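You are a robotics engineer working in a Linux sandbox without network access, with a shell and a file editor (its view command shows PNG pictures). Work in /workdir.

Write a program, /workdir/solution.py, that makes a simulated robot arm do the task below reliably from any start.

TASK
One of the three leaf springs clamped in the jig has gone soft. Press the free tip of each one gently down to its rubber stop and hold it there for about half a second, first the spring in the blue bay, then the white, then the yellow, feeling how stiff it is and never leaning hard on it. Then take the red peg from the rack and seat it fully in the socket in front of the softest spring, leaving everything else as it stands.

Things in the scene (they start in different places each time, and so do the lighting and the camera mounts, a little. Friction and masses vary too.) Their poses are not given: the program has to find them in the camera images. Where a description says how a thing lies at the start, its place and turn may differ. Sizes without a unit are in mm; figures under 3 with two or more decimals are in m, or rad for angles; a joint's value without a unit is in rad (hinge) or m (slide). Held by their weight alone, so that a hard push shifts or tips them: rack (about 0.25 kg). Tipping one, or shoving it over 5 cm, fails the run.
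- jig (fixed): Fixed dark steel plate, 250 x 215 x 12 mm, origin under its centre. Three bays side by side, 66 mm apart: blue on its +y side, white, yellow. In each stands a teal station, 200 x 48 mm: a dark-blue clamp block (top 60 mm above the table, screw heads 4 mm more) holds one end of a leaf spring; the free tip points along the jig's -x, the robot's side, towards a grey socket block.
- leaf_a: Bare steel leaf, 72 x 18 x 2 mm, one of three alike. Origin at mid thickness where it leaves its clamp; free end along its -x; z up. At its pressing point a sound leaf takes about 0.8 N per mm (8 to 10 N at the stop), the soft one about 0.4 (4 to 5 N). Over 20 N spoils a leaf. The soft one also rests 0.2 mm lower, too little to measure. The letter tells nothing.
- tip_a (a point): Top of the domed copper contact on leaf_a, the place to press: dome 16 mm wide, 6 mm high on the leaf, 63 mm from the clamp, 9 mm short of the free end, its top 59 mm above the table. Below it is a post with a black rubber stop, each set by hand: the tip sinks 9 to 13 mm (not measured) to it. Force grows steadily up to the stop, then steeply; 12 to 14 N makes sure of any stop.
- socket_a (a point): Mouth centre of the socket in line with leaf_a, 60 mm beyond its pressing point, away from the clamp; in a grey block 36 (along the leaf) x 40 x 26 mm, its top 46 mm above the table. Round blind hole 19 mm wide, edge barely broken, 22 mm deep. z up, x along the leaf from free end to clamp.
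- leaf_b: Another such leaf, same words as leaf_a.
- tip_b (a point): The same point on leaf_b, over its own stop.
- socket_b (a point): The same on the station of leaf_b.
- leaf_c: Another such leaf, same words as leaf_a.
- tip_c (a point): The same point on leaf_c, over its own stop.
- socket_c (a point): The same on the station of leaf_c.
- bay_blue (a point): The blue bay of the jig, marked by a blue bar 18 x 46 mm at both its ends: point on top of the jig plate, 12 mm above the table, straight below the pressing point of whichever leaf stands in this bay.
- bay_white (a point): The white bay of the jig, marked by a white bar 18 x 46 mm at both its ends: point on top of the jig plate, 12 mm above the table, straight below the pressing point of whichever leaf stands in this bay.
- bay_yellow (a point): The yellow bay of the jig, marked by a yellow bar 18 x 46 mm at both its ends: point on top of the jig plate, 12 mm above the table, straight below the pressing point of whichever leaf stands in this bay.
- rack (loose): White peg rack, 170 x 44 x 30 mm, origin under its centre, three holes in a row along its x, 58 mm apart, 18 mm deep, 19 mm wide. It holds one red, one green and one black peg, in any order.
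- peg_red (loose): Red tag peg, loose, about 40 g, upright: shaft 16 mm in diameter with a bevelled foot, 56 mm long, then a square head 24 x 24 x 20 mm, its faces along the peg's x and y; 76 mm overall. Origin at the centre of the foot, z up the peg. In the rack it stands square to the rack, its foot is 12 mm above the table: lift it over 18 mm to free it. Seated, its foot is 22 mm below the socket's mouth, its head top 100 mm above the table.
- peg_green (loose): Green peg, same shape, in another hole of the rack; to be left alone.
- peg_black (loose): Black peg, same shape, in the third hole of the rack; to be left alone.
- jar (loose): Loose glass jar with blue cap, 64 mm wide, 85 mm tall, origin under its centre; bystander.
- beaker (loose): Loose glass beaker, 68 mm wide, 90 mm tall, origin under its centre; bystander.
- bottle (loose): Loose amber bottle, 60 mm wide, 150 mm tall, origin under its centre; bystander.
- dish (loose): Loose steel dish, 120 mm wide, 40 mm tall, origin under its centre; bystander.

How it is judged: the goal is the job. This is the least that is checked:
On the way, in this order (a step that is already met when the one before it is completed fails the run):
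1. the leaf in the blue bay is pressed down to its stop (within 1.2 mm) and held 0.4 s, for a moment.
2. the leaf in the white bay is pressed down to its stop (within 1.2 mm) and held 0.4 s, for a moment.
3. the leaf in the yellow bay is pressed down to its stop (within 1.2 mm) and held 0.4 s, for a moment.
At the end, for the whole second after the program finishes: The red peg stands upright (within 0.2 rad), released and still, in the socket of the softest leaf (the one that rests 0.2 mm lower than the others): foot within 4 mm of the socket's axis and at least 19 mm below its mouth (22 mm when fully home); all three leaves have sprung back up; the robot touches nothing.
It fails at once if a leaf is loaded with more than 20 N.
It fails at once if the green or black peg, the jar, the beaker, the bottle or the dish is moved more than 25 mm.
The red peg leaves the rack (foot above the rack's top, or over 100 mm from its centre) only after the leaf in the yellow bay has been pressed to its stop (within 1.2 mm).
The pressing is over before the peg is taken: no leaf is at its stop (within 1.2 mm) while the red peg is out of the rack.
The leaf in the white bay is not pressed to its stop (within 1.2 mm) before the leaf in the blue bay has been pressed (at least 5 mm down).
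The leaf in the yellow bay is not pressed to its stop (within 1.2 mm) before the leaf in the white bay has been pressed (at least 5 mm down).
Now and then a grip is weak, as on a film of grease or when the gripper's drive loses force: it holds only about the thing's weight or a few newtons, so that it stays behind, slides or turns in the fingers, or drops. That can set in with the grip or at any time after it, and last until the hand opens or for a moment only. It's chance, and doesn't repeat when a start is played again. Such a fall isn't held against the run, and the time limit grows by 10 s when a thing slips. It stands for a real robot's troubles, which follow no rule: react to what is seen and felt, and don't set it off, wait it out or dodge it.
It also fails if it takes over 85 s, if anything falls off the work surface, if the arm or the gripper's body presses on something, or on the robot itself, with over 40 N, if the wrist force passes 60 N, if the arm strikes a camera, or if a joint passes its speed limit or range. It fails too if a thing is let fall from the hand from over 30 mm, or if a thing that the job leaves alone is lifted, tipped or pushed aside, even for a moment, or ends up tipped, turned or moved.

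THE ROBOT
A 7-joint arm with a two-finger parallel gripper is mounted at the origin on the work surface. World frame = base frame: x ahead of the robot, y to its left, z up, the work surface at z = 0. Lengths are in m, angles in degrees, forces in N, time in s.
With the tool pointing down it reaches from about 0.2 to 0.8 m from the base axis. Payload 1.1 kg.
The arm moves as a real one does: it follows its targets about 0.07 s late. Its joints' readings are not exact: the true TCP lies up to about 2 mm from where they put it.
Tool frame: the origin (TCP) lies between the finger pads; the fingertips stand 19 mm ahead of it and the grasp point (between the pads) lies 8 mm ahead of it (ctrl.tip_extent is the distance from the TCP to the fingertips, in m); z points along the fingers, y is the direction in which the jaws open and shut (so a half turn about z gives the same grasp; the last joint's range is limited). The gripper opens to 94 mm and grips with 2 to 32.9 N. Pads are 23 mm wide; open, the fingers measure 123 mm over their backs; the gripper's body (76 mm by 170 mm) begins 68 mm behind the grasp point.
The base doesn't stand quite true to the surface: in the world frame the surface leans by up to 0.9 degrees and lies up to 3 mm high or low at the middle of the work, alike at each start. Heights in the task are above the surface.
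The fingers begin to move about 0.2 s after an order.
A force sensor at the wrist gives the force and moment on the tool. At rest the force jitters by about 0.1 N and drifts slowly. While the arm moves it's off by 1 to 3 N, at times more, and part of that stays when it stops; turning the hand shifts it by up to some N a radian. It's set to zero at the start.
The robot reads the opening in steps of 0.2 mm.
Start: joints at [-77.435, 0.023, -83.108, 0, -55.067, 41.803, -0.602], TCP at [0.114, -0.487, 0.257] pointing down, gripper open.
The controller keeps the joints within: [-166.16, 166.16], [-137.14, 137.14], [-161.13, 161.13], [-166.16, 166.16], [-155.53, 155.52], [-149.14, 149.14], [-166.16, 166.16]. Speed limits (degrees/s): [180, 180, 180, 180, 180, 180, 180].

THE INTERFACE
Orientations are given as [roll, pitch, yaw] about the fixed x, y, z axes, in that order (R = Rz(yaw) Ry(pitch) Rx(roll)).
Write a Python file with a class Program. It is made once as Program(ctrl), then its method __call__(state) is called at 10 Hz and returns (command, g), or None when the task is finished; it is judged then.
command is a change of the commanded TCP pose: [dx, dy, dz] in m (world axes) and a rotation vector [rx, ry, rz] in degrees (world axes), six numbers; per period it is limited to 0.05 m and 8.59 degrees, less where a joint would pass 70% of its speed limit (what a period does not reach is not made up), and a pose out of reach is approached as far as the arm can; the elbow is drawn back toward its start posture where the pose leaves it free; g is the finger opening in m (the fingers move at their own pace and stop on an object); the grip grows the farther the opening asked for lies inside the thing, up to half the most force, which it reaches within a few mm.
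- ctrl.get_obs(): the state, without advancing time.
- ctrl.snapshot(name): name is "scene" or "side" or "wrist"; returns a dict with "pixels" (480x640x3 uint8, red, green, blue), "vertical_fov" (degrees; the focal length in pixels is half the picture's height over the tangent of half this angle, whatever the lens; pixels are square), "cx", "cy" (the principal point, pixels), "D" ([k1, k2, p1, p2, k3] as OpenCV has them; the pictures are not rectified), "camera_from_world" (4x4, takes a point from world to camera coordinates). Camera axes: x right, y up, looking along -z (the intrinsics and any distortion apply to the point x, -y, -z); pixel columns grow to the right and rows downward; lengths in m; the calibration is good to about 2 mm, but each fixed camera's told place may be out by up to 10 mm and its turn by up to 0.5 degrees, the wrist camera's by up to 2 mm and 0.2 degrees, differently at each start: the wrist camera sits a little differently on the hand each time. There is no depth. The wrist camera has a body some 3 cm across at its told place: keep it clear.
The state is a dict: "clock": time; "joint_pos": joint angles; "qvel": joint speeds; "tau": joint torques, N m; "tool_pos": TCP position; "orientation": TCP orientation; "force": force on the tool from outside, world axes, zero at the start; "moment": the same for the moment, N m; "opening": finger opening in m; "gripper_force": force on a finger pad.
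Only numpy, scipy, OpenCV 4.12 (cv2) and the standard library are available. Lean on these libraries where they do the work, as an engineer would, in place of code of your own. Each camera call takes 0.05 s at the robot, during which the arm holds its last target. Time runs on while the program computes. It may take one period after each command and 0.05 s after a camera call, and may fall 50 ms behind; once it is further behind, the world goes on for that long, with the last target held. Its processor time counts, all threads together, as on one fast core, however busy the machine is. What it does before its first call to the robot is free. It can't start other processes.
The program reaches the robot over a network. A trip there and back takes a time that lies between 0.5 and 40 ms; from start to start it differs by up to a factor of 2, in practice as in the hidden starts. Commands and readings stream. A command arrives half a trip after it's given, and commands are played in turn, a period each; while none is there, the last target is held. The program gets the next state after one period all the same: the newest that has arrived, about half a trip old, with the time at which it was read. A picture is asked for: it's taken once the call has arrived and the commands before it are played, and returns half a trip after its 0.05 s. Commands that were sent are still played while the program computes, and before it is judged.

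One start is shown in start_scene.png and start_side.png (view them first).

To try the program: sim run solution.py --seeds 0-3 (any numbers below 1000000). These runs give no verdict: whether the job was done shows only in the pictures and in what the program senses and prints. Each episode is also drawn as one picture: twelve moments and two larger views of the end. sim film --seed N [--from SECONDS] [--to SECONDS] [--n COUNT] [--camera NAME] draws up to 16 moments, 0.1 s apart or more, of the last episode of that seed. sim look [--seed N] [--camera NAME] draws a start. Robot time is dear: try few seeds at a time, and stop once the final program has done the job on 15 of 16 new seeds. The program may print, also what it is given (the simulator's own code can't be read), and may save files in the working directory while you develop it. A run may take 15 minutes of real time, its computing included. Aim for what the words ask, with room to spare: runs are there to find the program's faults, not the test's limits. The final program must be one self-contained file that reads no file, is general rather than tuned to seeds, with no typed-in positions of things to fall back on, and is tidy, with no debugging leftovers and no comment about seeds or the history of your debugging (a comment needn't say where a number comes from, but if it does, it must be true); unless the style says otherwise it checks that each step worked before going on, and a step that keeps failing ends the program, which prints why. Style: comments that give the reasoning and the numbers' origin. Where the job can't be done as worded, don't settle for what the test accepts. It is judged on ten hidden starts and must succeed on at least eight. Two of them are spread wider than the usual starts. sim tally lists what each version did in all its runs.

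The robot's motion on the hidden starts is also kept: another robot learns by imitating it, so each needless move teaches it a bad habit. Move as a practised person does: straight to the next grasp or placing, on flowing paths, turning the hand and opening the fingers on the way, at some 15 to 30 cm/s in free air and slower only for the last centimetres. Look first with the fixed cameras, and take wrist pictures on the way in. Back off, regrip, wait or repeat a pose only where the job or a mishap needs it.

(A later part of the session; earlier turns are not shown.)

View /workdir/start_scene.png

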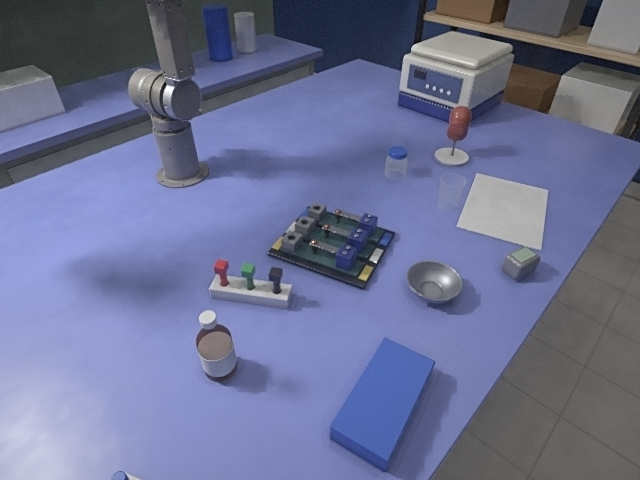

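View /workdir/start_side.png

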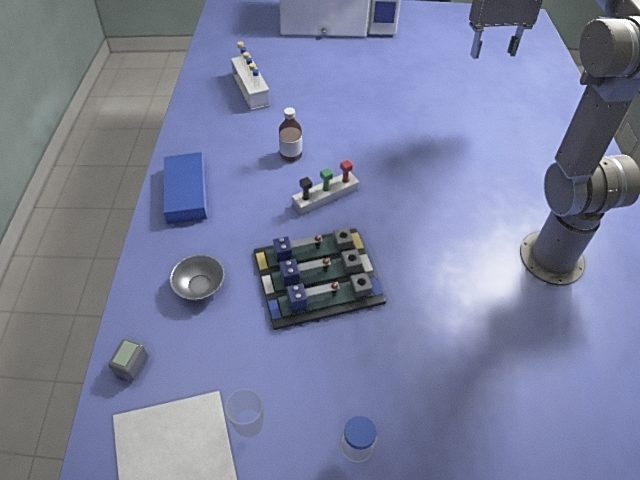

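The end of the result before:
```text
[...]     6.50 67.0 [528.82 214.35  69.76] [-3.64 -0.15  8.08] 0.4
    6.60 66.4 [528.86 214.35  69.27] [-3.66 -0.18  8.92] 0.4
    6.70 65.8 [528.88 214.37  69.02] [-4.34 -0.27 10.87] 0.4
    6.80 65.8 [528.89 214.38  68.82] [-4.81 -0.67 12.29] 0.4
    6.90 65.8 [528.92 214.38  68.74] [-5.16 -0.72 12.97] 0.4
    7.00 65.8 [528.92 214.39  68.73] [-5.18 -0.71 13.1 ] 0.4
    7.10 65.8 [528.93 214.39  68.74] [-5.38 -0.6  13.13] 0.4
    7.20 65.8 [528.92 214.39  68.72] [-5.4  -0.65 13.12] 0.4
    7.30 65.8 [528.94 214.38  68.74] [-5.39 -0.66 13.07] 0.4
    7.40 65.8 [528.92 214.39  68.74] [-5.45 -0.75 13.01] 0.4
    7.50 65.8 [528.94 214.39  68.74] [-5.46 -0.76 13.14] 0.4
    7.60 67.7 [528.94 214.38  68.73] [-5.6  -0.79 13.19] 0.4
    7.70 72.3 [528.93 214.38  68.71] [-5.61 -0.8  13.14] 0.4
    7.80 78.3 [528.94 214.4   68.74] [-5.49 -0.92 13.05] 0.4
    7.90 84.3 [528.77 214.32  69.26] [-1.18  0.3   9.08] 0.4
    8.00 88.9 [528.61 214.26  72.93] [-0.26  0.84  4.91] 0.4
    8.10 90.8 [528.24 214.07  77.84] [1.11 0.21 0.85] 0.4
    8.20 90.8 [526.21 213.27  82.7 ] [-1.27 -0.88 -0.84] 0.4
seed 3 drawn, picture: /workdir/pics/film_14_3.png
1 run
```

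```bash
cd /workdir; cat > part_motion.py <<'E'


# ---------------------------------------------------------------------------- the job

FREE_SPEED = 0.32  # peak; a whole move averages some 0.22 m/s
ACCELERATION = 0.9
TURN_SPEED = np.radians(80)
STILL = np.zeros(3)

PRESS_FORCE = 13.0  # the task: 12 to 14 N makes sure of any stop, 20 N spoils a leaf
STOP_STIFFNESS = 3500.0  # N per m commanded, measured on a stop; most of the give is the arm's

JAWS_SHUT = 0.0
JAWS_OPEN = 0.056  # 16 mm to spare on each side of the head
JAWS_GRIP = HEAD_WIDTH - 0.012  # well past the few mm that give the full grip


class Mishap(Exception):
    """The peg is not where it should be, and has to be found and taken again."""


def pointing_down(yaw):
    """The hand upright, its camera on the side that `yaw` points to. For a yaw near 0 that is
    away from the base, with the last joint in the middle of its range."""
    return Rotation.from_euler("xyz", [np.pi, 0, yaw + np.pi])


def heading(turn):
    return np.arctan2(*turn.apply([1, 0, 0])[1::-1])


def lean(peg):
    return np.arccos(np.clip(peg.turn.apply(UP)[2], -1, 1))


def foot_of(peg):
    return peg.point(-HEAD_CENTRE * UP)


def wrap(angle, period):
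    return (angle + period / 2) % period - period / 2


class Program:
    """Each step is a generator that yields one (command, opening) per period."""

    def __init__(self, ctrl):
        self.ctrl = ctrl
        self.steps = self.job()
        self.state = None
        self.target = None  # the commanded pose of the hand
        self.velocity = STILL  # of the commanded pose
        self.jaws = JAWS_SHUT  # the shut fingertips are the pressing tool
        self.holding = False
        self.hand_from_camera = None
        self.domes = self.jig_yaw = None

    def __call__(self, state):
        self.state = state
        try:
            return next(self.steps, None)
        except Failure as reason:
            print(f"Stopped: {reason}")
            return None

    def job(self):
        self.target = self.hand()
        wrist = View(self.ctrl.snapshot("wrist"))
        self.hand_from_camera = Pose(wrist.t, Rotation.from_matrix(wrist.R)) * self.hand()
        views = self.fixed_views()
        self.domes, self.jig_yaw = find_jig(views)
        peg = find_peg_in_rack(views)

        yield from self.approach_jig()
        stiffness = []
        for bay in range(len(BAYS)):
            stiffness.append((yield from self.test_leaf(bay)))
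        soft = int(np.argmin(stiffness))
        # The soft leaf should read half of what the others do.
        if stiffness[soft] > 0.8 * np.median(stiffness):
            raise Failure("no leaf is clearly softer than the others")
        print(f"The softest leaf is in the {BAYS[soft]} bay")

        peg = yield from self.approach_rack(peg)
        grip = yield from self.take_upright(peg)
        yield from self.seat(grip, soft)

    # ------------------------------------------------------------------------ senses

    def hand(self):
        turn = Rotation.from_euler("xyz", self.state["orientation"], degrees=True)
        return Pose(self.state["tool_pos"], turn)

    def lift_force(self):
        return self.state["force"][2]

    def fixed_views(self):
        return [View(self.ctrl.snapshot(name)) for name in ("side", "scene")]

    def wrist_view(self):
        return WristView(self.ctrl.snapshot("wrist"), self.hand_from_camera, self.state["opening"])

    # ------------------------------------------------------------------------ motion

    def step(self, place, turn=None):
        """Command a pose for one period, minding that a held peg is still between the jaws."""
        if self.holding and self.state["opening"] < HEAD_WIDTH - 0.004:
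            raise Mishap("the peg slipped out of the fingers")
        pose = Pose(place, self.target.turn if turn is None else turn)
        shift = pose.place - self.target.place
        twist = (pose.turn * self.target.turn.inv()).as_rotvec(degrees=True)
        self.target, self.velocity = pose, shift / PERIOD
        yield np.r_[shift, twist], self.jaws

    def stay(self, periods=1):
        for _ in range(periods):
            yield from self.step(self.target.place)

    def move(self, place, turn=None, passing=STILL, speed=FREE_SPEED):
        """Flow from the present velocity to `place` and arrive with the velocity `passing`,
        on the quickest cubic that keeps to the limits."""
        start = self.target
        twist = STILL if turn is None else (turn * start.turn.inv()).as_rotvec()
        speed = 1.02 * max(speed, np.linalg.norm(self.velocity), np.linalg.norm(passing))
        # An eased turn peaks at 1.5 times its mean rate.
        least = max(np.linalg.norm(place - start.place) / speed,
                    1.5 * np.linalg.norm(twist) / TURN_SPEED)
        for count in range(int(least / PERIOD) + 1, 200):
            path = CubicHermiteSpline([0, count * PERIOD], [start.place, place],
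                                      [self.velocity, passing])
            places = path(np.arange(count + 1) * PERIOD)
            rates = np.vstack([self.velocity, np.diff(places, axis=0) / PERIOD, passing])
            changes = np.linalg.norm(np.diff(rates, axis=0), axis=1) / PERIOD
            if np.linalg.norm(rates, axis=1).max() <= speed and changes.max() <= ACCELERATION:
                break
        for i in range(1, count + 1):
            eased = (3 - 2 * i / count) * (i / count) ** 2
            yield from self.step(places[i], Rotation.from_rotvec(eased * twist) * start.turn)
        self.velocity = passing

    # ------------------------------------------------------------------------ the leaves

    def approach_jig(self):
        """Measure the domes while passing over the yellow and white bays towards the blue one.
        From 25 mm short of the domes and 100 mm above, the gripper hides none of them."""
        jig = turn_z(self.jig_yaw)
        yield from self.move(self.domes[1] + jig.apply([-0.025, -0.020, 0.100]),
                             pointing_down(self.jig_yaw), jig.apply([0.05, 0.16, -0.05]))
        for _ in range(3):
            measured = measure_domes(self.wrist_view(), self.domes)
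            if measured:
                self.domes, self.jig_yaw = measured
                return
            higher = self.target.place[2] + 0.025
            yield from self.move(np.append((self.domes[1] + jig.apply([-0.03, 0, 0]))[:2], higher))
        raise Failure("the wrist camera does not show the three copper contacts")

    def test_leaf(self, bay):
        """Press one leaf, let it up again, and return its stiffness in N/m."""
        touch = self.domes[bay] + self.ctrl.tip_extent * UP
        onward = turn_z(self.jig_yaw).apply([0, -0.03, 0.07])
        for _ in range(2):
            # The last 6 mm go slowly: they allow for the height error and give the force's zero.
            yield from self.move(touch + 0.014 * UP, pointing_down(self.jig_yaw), -0.06 * UP)
            yield from self.move(touch + 0.006 * UP, passing=-0.015 * UP)
            stiffness = yield from self.press(touch)
            yield from self.move(touch + 0.006 * UP, passing=onward, speed=0.08)
            if stiffness:
                print(f"{BAYS[bay]} bay: {stiffness / 1000:.2f} N/mm")
                return stiffness
        raise Failure(f"the leaf in the {BAYS[bay]} bay was not felt going down to its stop")

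    def press(self, touch):
        """Go down to PRESS_FORCE and hold. Returns the stiffness, or None if what was felt is
        not a leaf on its stop."""
        heights, forces, sent = [], [], [0.0015, 0.0015]
        force = 0.0
        # 22 mm is the deepest stop, the arm's give and the height error, with some to spare.
        while force < PRESS_FORCE - 1 and self.target.place[2] > touch[2] - 0.022:
            # The last two steps are not felt yet. Go only so far that the force would end at
            # PRESS_FORCE even if the stop began right here.
            room = (PRESS_FORCE - force) / STOP_STIFFNESS - sum(sent[-2:])
            sent.append(0.0015 if len(forces) < 4 else max((room + sum(sent[-2:])) / 3, 0.0001))
            yield from self.step(self.target.place - sent[-1] * UP)
            heights.append(self.state["tool_pos"][2])
            forces.append(self.lift_force())
            zero = np.median(forces[:5][-3:])
            force = forces[-1] - zero
        yield from self.stay(4)

        heights, forces = np.array(heights), np.array(forces) - zero
        bottom = self.state["tool_pos"][2]
        bending = (forces > 0.7) & (heights > bottom + 0.002) & (heights < bottom + 0.013)
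        if self.lift_force() - zero < PRESS_FORCE - 2 or bending.sum() < 3:
            return None
        slope, at_bottom = theilslopes(forces[bending], heights[bending] - bottom)[:2]
        # The task gives 9 to 13 mm of travel; the rest allows for the rubber and the zero.
        return -slope if slope < 0 and 0.006 < at_bottom / -slope < 0.019 else None

    # ------------------------------------------------------------------------ taking the peg

    def approach_rack(self, rough):
        """Come in over the rack, measuring the peg from two places on the way: their parallax
        gives its height. The hand keeps to the base's side, so its body does not hide the peg."""
        yaw = wrap(heading(rough.turn) - np.arctan2(*rough.place[1::-1]) / 2, np.pi)
        yaw += np.arctan2(*rough.place[1::-1]) / 2
        over = rough.place + turn_z(yaw).apply([-0.040, 0, 0.085])
        way = (over - self.target.place) * (1, 1, 0)
        way /= np.linalg.norm(way)
        yield from self.move(over - 0.070 * way + 0.020 * UP, pointing_down(yaw), 0.18 * way)
        views = [self.wrist_view()]
        down = turn_z(yaw).apply([0.06, 0, -0.08])
        yield from self.move(over - 0.010 * way, passing=0.06 * way + down)
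        views.append(self.wrist_view())
        peg, match = fit_peg(views, Pose(rough.place, turn_z(yaw)),
                             (0.02, 0.02, 0.006, 0.01, 0.01, 0.15), RACK_DEPTH)
        return peg

    def take_upright(self, peg):
        turn = pointing_down(heading(peg.turn))
        grasp = peg.place + (GRASP_POINT - 0.001) * UP
        yield from self.move(grasp + 0.025 * UP, turn, -0.09 * UP)
        yield from self.move(grasp)
        yield from self.close_jaws()
        grip = self.hand().inv() * peg
        yield from self.move(grasp + 0.030 * UP, passing=0.15 * UP)
        return grip

    def close_jaws(self):
        self.jaws = JAWS_GRIP
        for _ in range(10):
            yield from self.stay()
            if self.state["gripper_force"] > 8 and self.state["opening"] < HEAD_WIDTH + 0.003:
                self.holding = True
                return
        raise Mishap("the fingers got no firm grip on the head")

    def seat(self, grip, bay):
        mouth = self.domes[bay] + turn_z(self.jig_yaw).apply(MOUTH_FROM_DOME)
        turn = pointing_down(self.jig_yaw)
        way = (mouth - self.target.place) * (1, 1, 0)
        way /= np.linalg.norm(way)
        yield from self.move(self.target.place + 0.055 * UP + 0.015 * way, passing=0.12 * way + 0.08 * UP)
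        yield from self.move(mouth + 0.025 * UP - turn.apply(foot_of(grip)), turn, -0.07 * UP)
        view = self.wrist_view()
        peg, match = fit_peg([view], view.hand * grip, (0.001, 0.002, 0.003, 0.01, 0.03, 0.03))
        grip = view.hand.inv() * peg
        at = mouth - turn.apply(foot_of(grip))
        yield from self.move(at + 0.005 * UP, passing=-0.02 * UP)
        yield from self.step(self.target.place - 0.002 * UP)
        zero = self.lift_force()
        while self.lift_force() - zero < 4 and self.target.place[2] > at[2] - 0.026:
            yield from self.step(self.target.place - 0.002 * UP)
        view = self.wrist_view()
        fit_peg([view], view.hand * grip, (0.001, 0.002, 0.003, 0.01, 0.03, 0.03), SOCKET_DEPTH)
        self.holding, self.jaws = False, JAWS_OPEN
        yield from self.stay(4)
        yield from self.move(self.target.place + 0.06 * UP)
        self.wrist_view()
E
cat > part_dev.py <<'E'


import pickle as _pk, time as _tm
np.set_printoptions(precision=1, suppress=True, linewidth=200)
_fit = fit_peg
def fit_peg(views, guess, doubt, *a, **k):
    t = _tm.process_time(); p, m = _fit(views, guess, doubt, *a, **k); d = guess.inv() * p
    print('  fit', p.place*1e3, 'd', d.place*1e3, d.turn.as_rotvec(degrees=True), 'match %.2f cpu %.3f' % (m, _tm.process_time()-t))
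    return p, m
class _Ctrl:
    def __init__(s, c): s.c = c; s.shots = []; s.tip_extent = c.tip_extent; s.st = None
    def get_obs(s): return s.c.get_obs()
    def snapshot(s, n):
        r = s.c.snapshot(n); s.shots.append((n, s.st, r)); return r
_P = Program
class Program(_P):
    def __init__(s, c): super().__init__(_Ctrl(c)); s.log = []
    def __call__(s, st):
        s.ctrl.st = st
        try: r = super().__call__(st)
        except Exception:
            import traceback; print(traceback.format_exc()); r = None
        g, names = s.steps, []
        while g is not None and hasattr(g, 'gi_code'): names.append(g.gi_code.co_name); g = g.gi_yieldfrom
        s.log.append((st, s.target.place.copy(), s.jaws, '/'.join(names[1:-1])))
        if r is None:
            s.ctrl.snapshot('side')
            tag = '%08x' % int(s.ctrl.shots[1][2]['pixels'].astype(np.int64).sum())
            _pk.dump((s.log, s.ctrl.shots), open(f'data/r_{tag}.pkl', 'wb')); print('TAG', tag)
        return r
E
cat > run.sh <<'E'
#!/bin/bash
cat part_vision.py part_motion.py > solution.py
cat solution.py part_dev.py $2 > dev.py
sim run dev.py --seeds $1 | tee last.txt | grep -v -E "drawn|printed:|TAG" | sed 's/(forces smoothed.*limit)//'
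awk '/^seed [0-9]+:/{s=$2;gsub(":","",s)} /TAG/{system("mv data/r_"$2".pkl data/run"s".pkl")}' last.txt
E
cat > show.py <<'E'
import pickle,sys,cv2,numpy as np
np.set_printoptions(precision=1,suppress=True,linewidth=200)
L,S=pickle.load(open(f'data/run{sys.argv[1]}.pkl','rb'))
a,b=map(float,sys.argv[2:4]) if len(sys.argv)>2 else (0,-1)
for st,p,g,n in L:
    if a<=st['clock']<=b:print('%.2f'%st['clock'],p*1e3,st['tool_pos']*1e3,st['force'],'%.1f %.1f'%(st['opening']*1e3,st['gripper_force']),n)
im=[cv2.putText(s[2]['pixels'][...,::-1].copy(),'%.1f'%s[1]['clock'],(5,20),0,.7,(0,255,255),2) for s in S[3:]][-12:]
while len(im)%3:im.append(im[0]*0)
cv2.imwrite('m.png',np.vstack([np.hstack(im[i:i+3]) for i in range(0,len(im),3)]))
E
chmod +x run.sh; ./run.sh 3; python3 show.py 3 2.5 40
```

View /workdir/m.png

```text
seed 3: ran (19.98 s, 0.11 s of it while the program computed)
  peaks : {'wrist_N': 38.69, 'joint_speed': 0.26}
    blue bay: 0.82 N/mm
    white bay: 0.44 N/mm
    yellow bay: 0.78 N/mm
    The softest leaf is in the white bay
      fit [ 593.9 -333.3   79. ] d [-4.1  5.3  1. ] [ 0.5 -0.   3.5] match 0.85 cpu 0.032
    Traceback (most recent call last):
      File "/workdir/dev.py", line 599, in __call__
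        try: r = super().__call__(st)
                 ~~~~~~~~~~~~~~~~^^^^
      File "/workdir/dev.py", line 381, in __call__
        return next(self.steps, None)
      File "/workdir/dev.py", line 405, in job
        grip = yield from self.take_upright(peg)
               ^^^^^^^^^^^^^^^^^^^^^^^^^^^^^^^^^
      File "/workdir/dev.py", line 546, in take_upright
        yield from self.move(grasp + 0.030 * UP, passing=0.15 * UP)
      File "/workdir/dev.py", line 458, in move
        yield from self.step(places[i], Rotation.from_rotvec(eased * twist) * start.turn)
      File "/workdir/dev.py", line 428, in step
        raise Mishap("the peg slipped out of the fingers")
    program.Mishap: the peg slipped out of the fingers
    
1 run
2.57 [439.2 -24.7 192.7] [408.6 -66.  199.8] [-1.8 -0.6 -0.6] 0.4 0.0 approach_jig/move
2.67 [453.   -0.4 188.1] [424.2 -40.9 195.4] [ 1.   0.5 -3.5] 0.4 0.0 approach_jig/move
2.77 [465.5  23.1 183.4] [439.2 -16.4 191. ] [ 0.2 -0.9 -0.9] 0.4 0.0 approach_jig/move
2.87 [476.8  45.6 178.6] [452.5   7.5 186.5] [ 0.  -0.8 -1.1] 0.4 0.0 approach_jig/move
2.97 [486.7  67.  173.8] [464.6  30.6 181.8] [ 0.5 -1.2 -1.6] 0.4 0.0 approach_jig/move
3.07 [495.   87.1 168.9] [475.4  52.6 177.2] [-1.5 -1.5  0.5] 0.4 0.0 approach_jig/move
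3.17 [501.7 105.8 164. ] [484.7  73.4 172.4] [-0.7  0.5 -0.9] 0.4 0.0 approach_jig/move
3.27 [506.5 122.9 159. ] [492.4  93.  167.6] [-0.1 -0.1 -1. ] 0.4 0.0 approach_jig/move
3.37 [510.9 141.  151.5] [498.4 111.1 162.7] [-1.  -0.9 -1.4] 0.4 0.0 test_leaf/move
3.52 [515.8 161.  140.3] [504.5 129.2 157.4] [-1.  -0.6 -0.1] 0.4 0.0 test_leaf/move
3.62 [520.8 180.7 127. ] [510.6 146.9 150. ] [-0.1 -1.2 -0.1] 0.4 0.0 test_leaf/move
3.73 [525.1 197.7 113.7] [515.  166.8 137.5] [0.2 0.5 0.5] 0.4 0.0 test_leaf/move
3.83 [528.1 209.6 101.9] [519.4 185.7 123.6] [ 0.6  0.4 -0.7] 0.4 0.0 test_leaf/move
3.92 [529.2 214.1  93.6] [522.9 201.1 110.3] [0.6 0.9 0.6] 0.4 0.0 test_leaf/move
4.03 [529.2 214.1  85.6] [525.5 210.9  99.3] [ 0.3 -0.3 -0.7] 0.4 0.0 test_leaf/move
4.12 [529.2 214.1  84.1] [528.  214.4  92.1] [-0.2 -0.1 -0.5] 0.4 0.0 test_leaf/press
4.22 [529.2 214.1  82.6] [530.6 215.4  88.9] [ 0.1  0.1 -0.4] 0.4 0.0 test_leaf/press
4.33 [529.2 214.1  81.1] [531.4 215.7  88.1] [-0.3 -0.2 -0.4] 0.4 0.0 test_leaf/press
4.42 [529.2 214.1  79.6] [530.8 215.5  85.8] [-0.6 -0.  -0.1] 0.4 0.0 test_leaf/press
4.53 [529.2 214.1  78.4] [529.9 215.1  83. ] [-0.7  0.   0. ] 0.4 0.0 test_leaf/press
4.62 [529.2 214.1  77.1] [529.3 214.9  80.7] [-0.8  0.1 -0.1] 0.4 0.0 test_leaf/press
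4.72 [529.2 214.1  75.9] [529.1 214.8  79.1] [-0.6  0.2 -0.1] 0.4 0.2 test_leaf/press
4.83 [529.2 214.1  74.8] [529.1 214.8  77.9] [-1.2  0.5  1.2] 0.4 0.8 test_leaf/press
4.92 [529.2 214.1  73.7] [529.  214.8  76.8] [-1.3  0.3  1.7] 0.4 1.2 test_leaf/press
5.03 [529.2 214.1  72.7] [529.  214.8  75.7] [-1.5  0.1  2.7] 0.4 1.7 test_leaf/press
5.12 [529.2 214.1  71.8] [528.9 214.8  74.7] [-1.5  0.1  3.7] 0.4 2.1 test_leaf/press
5.22 [529.2 214.1  71. ] [528.9 214.8  73.7] [-2.1 -0.2  4.4] 0.4 2.5 test_leaf/press
5.33 [529.2 214.1  70.3] [528.9 214.8  72.9] [-2.   0.2  5.2] 0.4 2.8 test_leaf/press
5.42 [529.2 214.1  69.6] [528.9 214.8  72.2] [-2.4  0.3  5.8] 0.4 3.1 test_leaf/press
5.53 [529.2 214.1  68.9] [529.  214.8  71.6] [-2.3  0.1  6. ] 0.4 3.3 test_leaf/press
5.62 [529.2 214.1  68.3] [529.  214.8  71.1] [-2.4 -0.   6.6] 0.4 3.5 test_leaf/press
5.72 [529.2 214.1  67.8] [529.  214.8  70.6] [-2.5 -0.2  7.5] 0.4 3.8 test_leaf/press
5.83 [529.2 214.1  67.3] [529.  214.8  70.1] [-2.4 -0.1  7.5] 0.4 4.0 test_leaf/press
5.92 [529.2 214.1  66.8] [529.  214.8  69.7] [-3.  -0.   7.7] 0.4 4.1 test_leaf/press
6.03 [529.2 214.1  66.4] [529.1 214.8  69.3] [-2.9 -0.3  8.1] 0.4 4.3 test_leaf/press
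6.12 [529.2 214.1  66.1] [529.1 214.9  69.1] [-3.3 -0.3  9.8] 0.4 5.1 test_leaf/press
6.22 [529.2 214.1  65.8] [529.1 214.9  69. ] [-3.8 -0.3 10.7] 0.4 5.6 test_leaf/press
6.33 [529.2 214.1  65.7] [529.1 214.9  68.9] [-3.9 -0.4 11.4] 0.4 5.9 test_leaf/press
6.42 [529.2 214.1  65.6] [529.1 214.9  68.9] [-4.1 -0.5 11.8] 0.4 6.1 test_leaf/press
6.53 [529.2 214.1  65.6] [529.1 214.9  68.8] [-4.4 -0.5 12.2] 0.4 6.2 test_leaf/press/stay
6.62 [529.2 214.1  65.6] [529.1 214.9  68.8] [-4.5 -0.5 12.3] 0.4 6.3 test_leaf/press/stay
6.72 [529.2 214.1  65.6] [529.1 214.9  68.8] [-4.4 -0.5 12.4] 0.4 6.3 test_leaf/press/stay
6.83 [529.2 214.1  65.6] [529.1 214.9  68.8] [-4.6 -0.6 12.4] 0.4 6.3 test_leaf/press/stay
6.92 [529.2 214.6  67.4] [529.1 214.9  68.8] [-4.6 -0.6 12.4] 0.4 6.3 test_leaf/move
7.03 [529.2 215.6  72.1] [529.1 214.9  68.8] [-4.6 -0.7 12.3] 0.4 6.3 test_leaf/move
7.12 [529.2 215.8  78.5] [529.1 214.9  68.8] [-4.1 -0.5 12. ] 0.4 6.3 test_leaf/move
7.22 [529.2 214.1  85.6] [529.  214.7  69.4] [-0.2  1.7  7.6] 0.4 4.3 test_leaf/move
7.33 [529.6 207.1  91.9] [528.8 214.7  73.4] [0.4 1.4 4.3] 0.4 2.4 test_leaf/move
7.42 [530.3 194.3  96.5] [527.  212.4  79.5] [-0.1  1.6 -0.8] 0.4 0.1 test_leaf/move
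7.53 [531.1 178.9  99.3] [526.7 203.6  87.5] [ 0.7  0.  -1.4] 0.4 0.0 test_leaf/move
7.62 [531.8 163.9  99.9] [531.7 190.1  97.4] [ 0.5  0.7 -0.2] 0.4 0.0 test_leaf/move
7.72 [532.4 152.7  98.1] [533.8 173.9 102.5] [-0.1 -1.3  0.2] 0.4 0.0 test_leaf/move
7.83 [532.6 148.2  93.6] [533.4 158.9 101.8] [-0.7 -1.6  0.2] 0.4 0.0 test_leaf/move
7.92 [532.6 148.2  85.6] [533.1 149.2  98.2] [-0.7 -0.6  0.4] 0.4 0.0 test_leaf/move
8.03 [532.6 148.2  84.1] [532.2 146.   93.9] [-1.3 -0.4  0.4] 0.4 0.0 test_leaf/press
8.12 [532.6 148.2  82.6] [532.5 146.1  89.4] [-0.4 -0.7 -0.1] 0.4 0.0 test_leaf/press
8.22 [532.6 148.2  81.1] [532.9 146.2  86.8] [-0.6 -0.3 -0.6] 0.4 0.0 test_leaf/press
8.32 [532.6 148.2  79.6] [533.2 146.3  84.6] [-0.3 -0.4 -0.2] 0.4 0.0 test_leaf/press
8.43 [532.6 148.2  78.3] [533.1 146.3  82.3] [-0.3 -0.9 -0.3] 0.4 0.0 test_leaf/press
8.53 [532.6 148.2  77.1] [533.  146.2  80.4] [-0.3 -0.2 -0.8] 0.4 0.0 test_leaf/press
8.62 [532.6 148.2  75.8] [533.1 146.2  78.9] [-0.3  0.  -0.3] 0.4 0.1 test_leaf/press
8.72 [532.6 148.2  74.6] [533.  146.2  77.6] [-0.6  0.1  0.1] 0.4 0.4 test_leaf/press
8.82 [532.6 148.2  73.5] [532.9 146.2  76.4] [-1.5  0.1  0.6] 0.4 0.6 test_leaf/press
8.93 [532.6 148.2  72.4] [532.9 146.2  75.2] [-1.3 -0.1  1.2] 0.4 0.9 test_leaf/press
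9.03 [532.6 148.2  71.3] [532.9 146.2  74.1] [-1.2  0.2  1.6] 0.4 1.1 test_leaf/press
9.12 [532.6 148.2  70.3] [532.9 146.2  73. ] [-1.6 -0.2  2.1] 0.4 1.3 test_leaf/press
9.22 [532.6 148.2  69.4] [532.9 146.2  72. ] [-2.1 -0.1  2.5] 0.4 1.4 test_leaf/press
9.32 [532.6 148.2  68.4] [533.  146.6  71. ] [-1.8 -2.1  3. ] 0.4 1.5 test_leaf/press
9.43 [532.6 148.2  67.6] [533.2 146.9  70.1] [-1.6 -2.8  3.3] 0.4 1.8 test_leaf/press
9.53 [532.6 148.2  66.7] [533.2 147.1  69.2] [-1.1 -3.3  3.9] 0.4 2.0 test_leaf/press
9.62 [532.6 148.2  65.9] [533.2 147.1  68.4] [-0.9 -3.5  4.2] 0.4 2.2 test_leaf/press
9.72 [532.6 148.2  65.2] [533.3 147.2  67.6] [-0.7 -4.   4.9] 0.4 2.5 test_leaf/press
9.82 [532.6 148.2  64.6] [533.4 147.2  67.1] [-1.1 -4.3  6.9] 0.4 3.5 test_leaf/press
9.93 [532.6 148.2  64.2] [533.4 147.2  66.9] [-1.4 -4.4  8.3] 0.4 4.1 test_leaf/press
10.03 [532.6 148.2  63.9] [533.4 147.2  66.7] [-1.9 -4.4  9.3] 0.4 4.5 test_leaf/press
10.12 [532.6 148.2  63.6] [533.4 147.2  66.5] [-2.1 -4.4 10. ] 0.4 4.9 test_leaf/press
10.22 [532.6 148.2  63.4] [533.5 147.2  66.4] [-2.2 -4.6 10.7] 0.4 5.2 test_leaf/press
10.32 [532.6 148.2  63.3] [533.5 147.2  66.3] [-2.6 -4.7 11. ] 0.4 5.4 test_leaf/press
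10.43 [532.6 148.2  63.2] [533.5 147.2  66.2] [-2.7 -4.8 11.3] 0.4 5.5 test_leaf/press
10.53 [532.6 148.2  63.1] [533.5 147.2  66.1] [-2.9 -4.7 11.6] 0.4 5.7 test_leaf/press
10.62 [532.6 148.2  63.1] [533.5 147.2  66.1] [-2.8 -4.7 11.7] 0.4 5.8 test_leaf/press/stay
10.72 [532.6 148.2  63.1] [533.5 147.2  66.1] [-2.8 -4.8 11.8] 0.4 5.8 test_leaf/press/stay
10.82 [532.6 148.2  63.1] [533.5 147.2  66.1] [-2.9 -4.8 12. ] 0.4 5.8 test_leaf/press/stay
10.93 [532.6 148.2  63.1] [533.5 147.2  66.1] [-2.9 -4.7 11.9] 0.4 5.8 test_leaf/press/stay
11.03 [532.6 148.8  65.3] [533.5 147.2  66.1] [-2.9 -4.7 11.9] 0.4 5.8 test_leaf/move
11.12 [532.6 149.7  70.8] [533.5 147.3  66.1] [-2.8 -4.7 12. ] 0.4 5.8 test_leaf/move
11.22 [532.6 149.9  78.1] [533.4 147.5  66.1] [-0.3 -7.7 12. ] 0.4 6.0 test_leaf/move
11.32 [532.6 148.2  85.6] [533.  147.8  67.6] [ 1.5 -4.7  4.2] 0.4 2.7 test_leaf/move
11.43 [533.  141.2  91.9] [531.9 148.2  72.6] [ 2.  -0.3  1.3] 0.4 1.1 test_leaf/move
11.53 [533.6 128.4  96.5] [528.8 148.   80.7] [-1.3  0.9 -0.4] 0.4 0.0 test_leaf/move
11.62 [534.4 113.   99.3] [529.8 141.7  89.3] [ 0.1  0.8 -0.9] 0.4 0.0 test_leaf/move
11.72 [535.2  98.   99.9] [532.5 127.2  96.5] [-0.3  0.9 -0.8] 0.4 0.0 test_leaf/move
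11.82 [535.7  86.7  98.1] [536.2 110.2 101.9] [-0.3 -0.1 -1.4] 0.4 0.0 test_leaf/move
11.93 [536.   82.2  93.6] [538.3  94.9 103.7] [0.6 0.1 0.6] 0.4 0.0 test_leaf/move
12.03 [536.   82.2  85.6] [537.4  84.6 100.1] [-0.1 -0.9 -0.8] 0.4 0.0 test_leaf/move
12.12 [536.   82.2  84.1] [536.   81.2  95.5] [-0.3 -0.2  0.4] 0.4 0.0 test_leaf/press
12.22 [536.   82.2  82.6] [535.8  81.2  89.6] [-1.  -0.4 -0.2] 0.4 0.0 test_leaf/press
12.32 [536.   82.2  81.1] [535.8  81.2  86.5] [-0.2 -0.2 -0.3] 0.4 0.0 test_leaf/press
12.43 [536.   82.2  79.6] [536.2  81.2  84.4] [-0.3 -0.4 -0.5] 0.4 0.0 test_leaf/press
12.53 [536.   82.2  78.3] [536.1  81.2  82.2] [-0.6 -0.3 -0.2] 0.4 0.0 test_leaf/press
12.62 [536.   82.2  77.1] [536.   81.2  80.3] [-0.3 -0.3 -0.7] 0.4 0.0 test_leaf/press
12.72 [536.   82.2  75.9] [536.   81.2  78.9] [-0.5  0.2  0.3] 0.4 0.4 test_leaf/press
12.82 [536.   82.2  74.8] [536.   81.2  77.7] [-1.3 -0.2  1.2] 0.4 0.8 test_leaf/press
12.93 [536.   82.2  73.8] [535.9  81.2  76.7] [-1.3  0.1  1.6] 0.4 1.2 test_leaf/press
13.03 [536.   82.2  72.9] [535.9  81.2  75.6] [-1.7 -0.   2.8] 0.4 1.6 test_leaf/press
13.12 [536.   82.2  72. ] [535.9  81.2  74.6] [-2.5 -0.3  3.7] 0.4 2.0 test_leaf/press
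13.22 [536.   82.2  71.3] [535.9  81.2  73.7] [-2.8 -0.1  4.3] 0.4 2.3 test_leaf/press
13.32 [536.   82.2  70.5] [535.9  81.1  72.9] [-3.2  1.   5.1] 0.4 2.6 test_leaf/press
13.43 [536.   82.2  69.9] [535.9  81.1  72.2] [-3.3  0.9  5.5] 0.4 2.9 test_leaf/press
13.53 [536.   82.2  69.2] [535.9  81.1  71.6] [-3.1  1.   5.5] 0.4 3.1 test_leaf/press
13.62 [536.   82.2  68.6] [536.   81.1  71.1] [-3.2  0.8  5.9] 0.4 3.3 test_leaf/press
13.72 [536.   82.2  68. ] [536.   81.1  70.5] [-3.5  1.1  6.5] 0.4 3.5 test_leaf/press
13.82 [536.   82.2  67.5] [536.   81.1  70. ] [-3.5  0.7  7.3] 0.4 3.6 test_leaf/press
13.93 [536.   82.2  67. ] [536.   81.1  69.5] [-3.6  1.2  7.4] 0.4 3.8 test_leaf/press
14.03 [536.   82.2  66.6] [536.1  81.1  69.2] [-4.   1.2  8. ] 0.4 4.0 test_leaf/press
14.12 [536.   82.2  66.1] [536.1  81.1  68.8] [-4.1  1.3  8.1] 0.4 4.1 test_leaf/press
14.22 [536.   82.2  65.8] [536.1  81.1  68.4] [-3.8  1.   8.5] 0.4 4.2 test_leaf/press
14.32 [536.   82.2  65.4] [536.1  81.1  68.1] [-4.   1.1  8.6] 0.4 4.3 test_leaf/press
14.43 [536.   82.2  65. ] [536.2  81.1  67.8] [-3.8  1.   8.9] 0.4 4.4 test_leaf/press
14.53 [536.   82.2  64.7] [536.2  81.1  67.5] [-4.   1.2  8.9] 0.4 4.5 test_leaf/press
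14.62 [536.   82.2  64.4] [536.2  81.1  67.2] [-4.3  0.9  9.3] 0.4 4.6 test_leaf/press
14.72 [536.   82.2  64.1] [536.3  81.1  66.9] [-4.6  1.   9.5] 0.4 4.7 test_leaf/press
14.82 [536.   82.2  63.8] [536.3  81.1  66.7] [-4.5  0.9  9.7] 0.4 4.8 test_leaf/press
14.93 [536.   82.2  63.6] [536.3  81.1  66.4] [-4.7  0.8  9.8] 0.4 4.9 test_leaf/press
15.03 [536.   82.2  63.4] [536.3  81.1  66.2] [-4.8  0.7 10.3] 0.4 5.2 test_leaf/press
15.12 [536.   82.2  63.2] [536.3  81.2  66.2] [-4.9  0.6 11. ] 0.4 5.5 test_leaf/press
15.22 [536.   82.2  63.2] [536.3  81.1  66.1] [-5.2  0.7 11.6] 0.4 5.7 test_leaf/press/stay
15.32 [536.   82.2  63.2] [536.3  81.2  66.1] [-5.2  0.7 11.8] 0.4 5.8 test_leaf/press/stay
15.43 [536.   82.2  63.2] [536.3  81.1  66.1] [-5.1  0.8 11.7] 0.4 5.8 test_leaf/press/stay
15.53 [536.   82.2  63.2] [536.4  81.1  66.1] [-5.1  0.7 11.7] 0.4 5.8 test_leaf/press/stay
15.62 [535.9  82.8  65.4] [536.3  81.1  66.1] [-5.1  0.7 11.8] 0.4 5.8 test_leaf/move
15.72 [535.9  83.7  70.9] [536.3  81.1  66.1] [-5.2  0.7 11.6] 0.4 5.8 test_leaf/move
15.82 [535.9  83.9  78.1] [536.3  81.3  66.1] [-3.2 -1.3 11.3] 0.4 5.8 test_leaf/move
15.93 [536.   82.2  85.6] [536.1  81.4  67.8] [-0.3 -2.2  8.5] 0.4 4.7 test_leaf/move
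16.02 [536.3  76.1  93. ] [535.7  81.4  73.5] [ 0.4 -2.   3.3] 0.4 2.3 approach_rack/move
16.12 [537.1  64.  101.3] [534.   81.   80.2] [-1.3  0.2 -1.2] 0.4 0.0 approach_rack/move
16.23 [538.2  47.  110. ] [533.1  74.6  89.4] [ 0.6 -0.4  0.5] 0.4 0.0 approach_rack/move
16.32 [539.6  25.7 119.2] [535.8  60.3 101.1] [-0.  -0.6 -0.7] 0.4 0.0 approach_rack/move
16.43 [541.2   0.9 128.4] [538.3  40.8 112. ] [-2.6 -0.5 -0.3] 0.4 0.0 approach_rack/move
16.52 [543.  -26.5 137.6] [539.8  18.1 121.4] [-1.2 -1.3 -1.1] 0.4 0.0 approach_rack/move
16.62 [544.9 -55.8 146.5] [541.6  -7.6 130.6] [-1.3  1.1  0.8] 0.4 0.0 approach_rack/move
16.73 [546.9 -86.1 154.9] [543.6 -35.6 140.4] [-0.3 -1.2  0.3] 0.4 0.0 approach_rack/move
16.82 [ 548.9 -116.7  162.6] [546.3 -65.3 152.4] [ 0.4  0.3 -2.5] 0.4 0.0 approach_rack/move
16.93 [ 550.9 -146.8  169.4] [548.7 -95.9 162.4] [-0.8  2.6  0.7] 0.4 0.0 approach_rack/move
17.02 [ 552.8 -175.6  175. ] [ 549.8 -126.2  169.7] [-0.2 -0.5  0.6] 0.4 0.0 approach_rack/move
17.12 [ 554.6 -202.3  179.3] [ 550.4 -155.6  175.8] [ 0.2  0.1 -1.3] 0.4 0.0 approach_rack/move
17.23 [ 556.1 -226.1  182. ] [ 552.3 -183.7  180.9] [ 1.  -0.7 -1.1] 0.4 0.0 approach_rack/move
17.32 [ 557.4 -246.1  183. ] [ 554.1 -209.6  184.7] [ 0.4 -1.4 -1.1] 0.4 0.0 approach_rack/move
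17.43 [ 557.8 -267.5  179.6] [ 555.6 -232.2  186.8] [-1.  -1.  -1.1] 0.4 0.0 approach_rack/move
17.57 [ 558.3 -290.2  171.7] [ 556.7 -253.7  185.7] [-1.1  1.8  0. ] 0.4 0.0 approach_rack/move
17.68 [ 561.3 -306.   163. ] [ 558.2 -274.8  180.6] [ 0.6 -1.1  0.6] 0.4 0.0 approach_rack/move
17.77 [ 569.4 -315.7  152.1] [ 559.  -296.   171.4] [ 0.9  0.5 -0.4] 0.4 0.0 take_upright/move
17.93 [ 580.2 -324.5  137.5] [ 562.8 -310.5  160.6] [-0.8  0.9 -0. ] 0.4 0.0 take_upright/move
18.03 [ 589.8 -330.9  122.7] [ 573.1 -319.6  150.8] [-0.3 -1.2  1. ] 0.4 0.0 take_upright/move
18.13 [ 593.9 -333.3  111. ] [ 583.4 -327.6  135. ] [ 0.1 -1.6  0.6] 0.4 0.0 take_upright/move
18.23 [ 593.9 -333.3  100.6] [ 590.3 -332.2  119.6] [ 1.3 -0.7 -0.3] 0.4 0.0 take_upright/move
18.33 [ 593.9 -333.3   90.5] [ 594.2 -334.3  110. ] [-0.1  1.9 19.4] 0.4 8.6 take_upright/move
18.43 [ 593.9 -333.3   86. ] [ 599.3 -337.3  110.5] [-3.4  2.6 29.6] 0.4 14.4 take_upright/move
18.53 [ 593.9 -333.3   86. ] [ 603.1 -339.4  110.6] [-2.2  2.3 38.3] 0.4 18.8 take_upright/close_jaws/stay
18.63 [ 593.9 -333.3   86. ] [ 606.6 -341.5  110.6] [-0.6  0.6 36.3] 0.4 17.7
```

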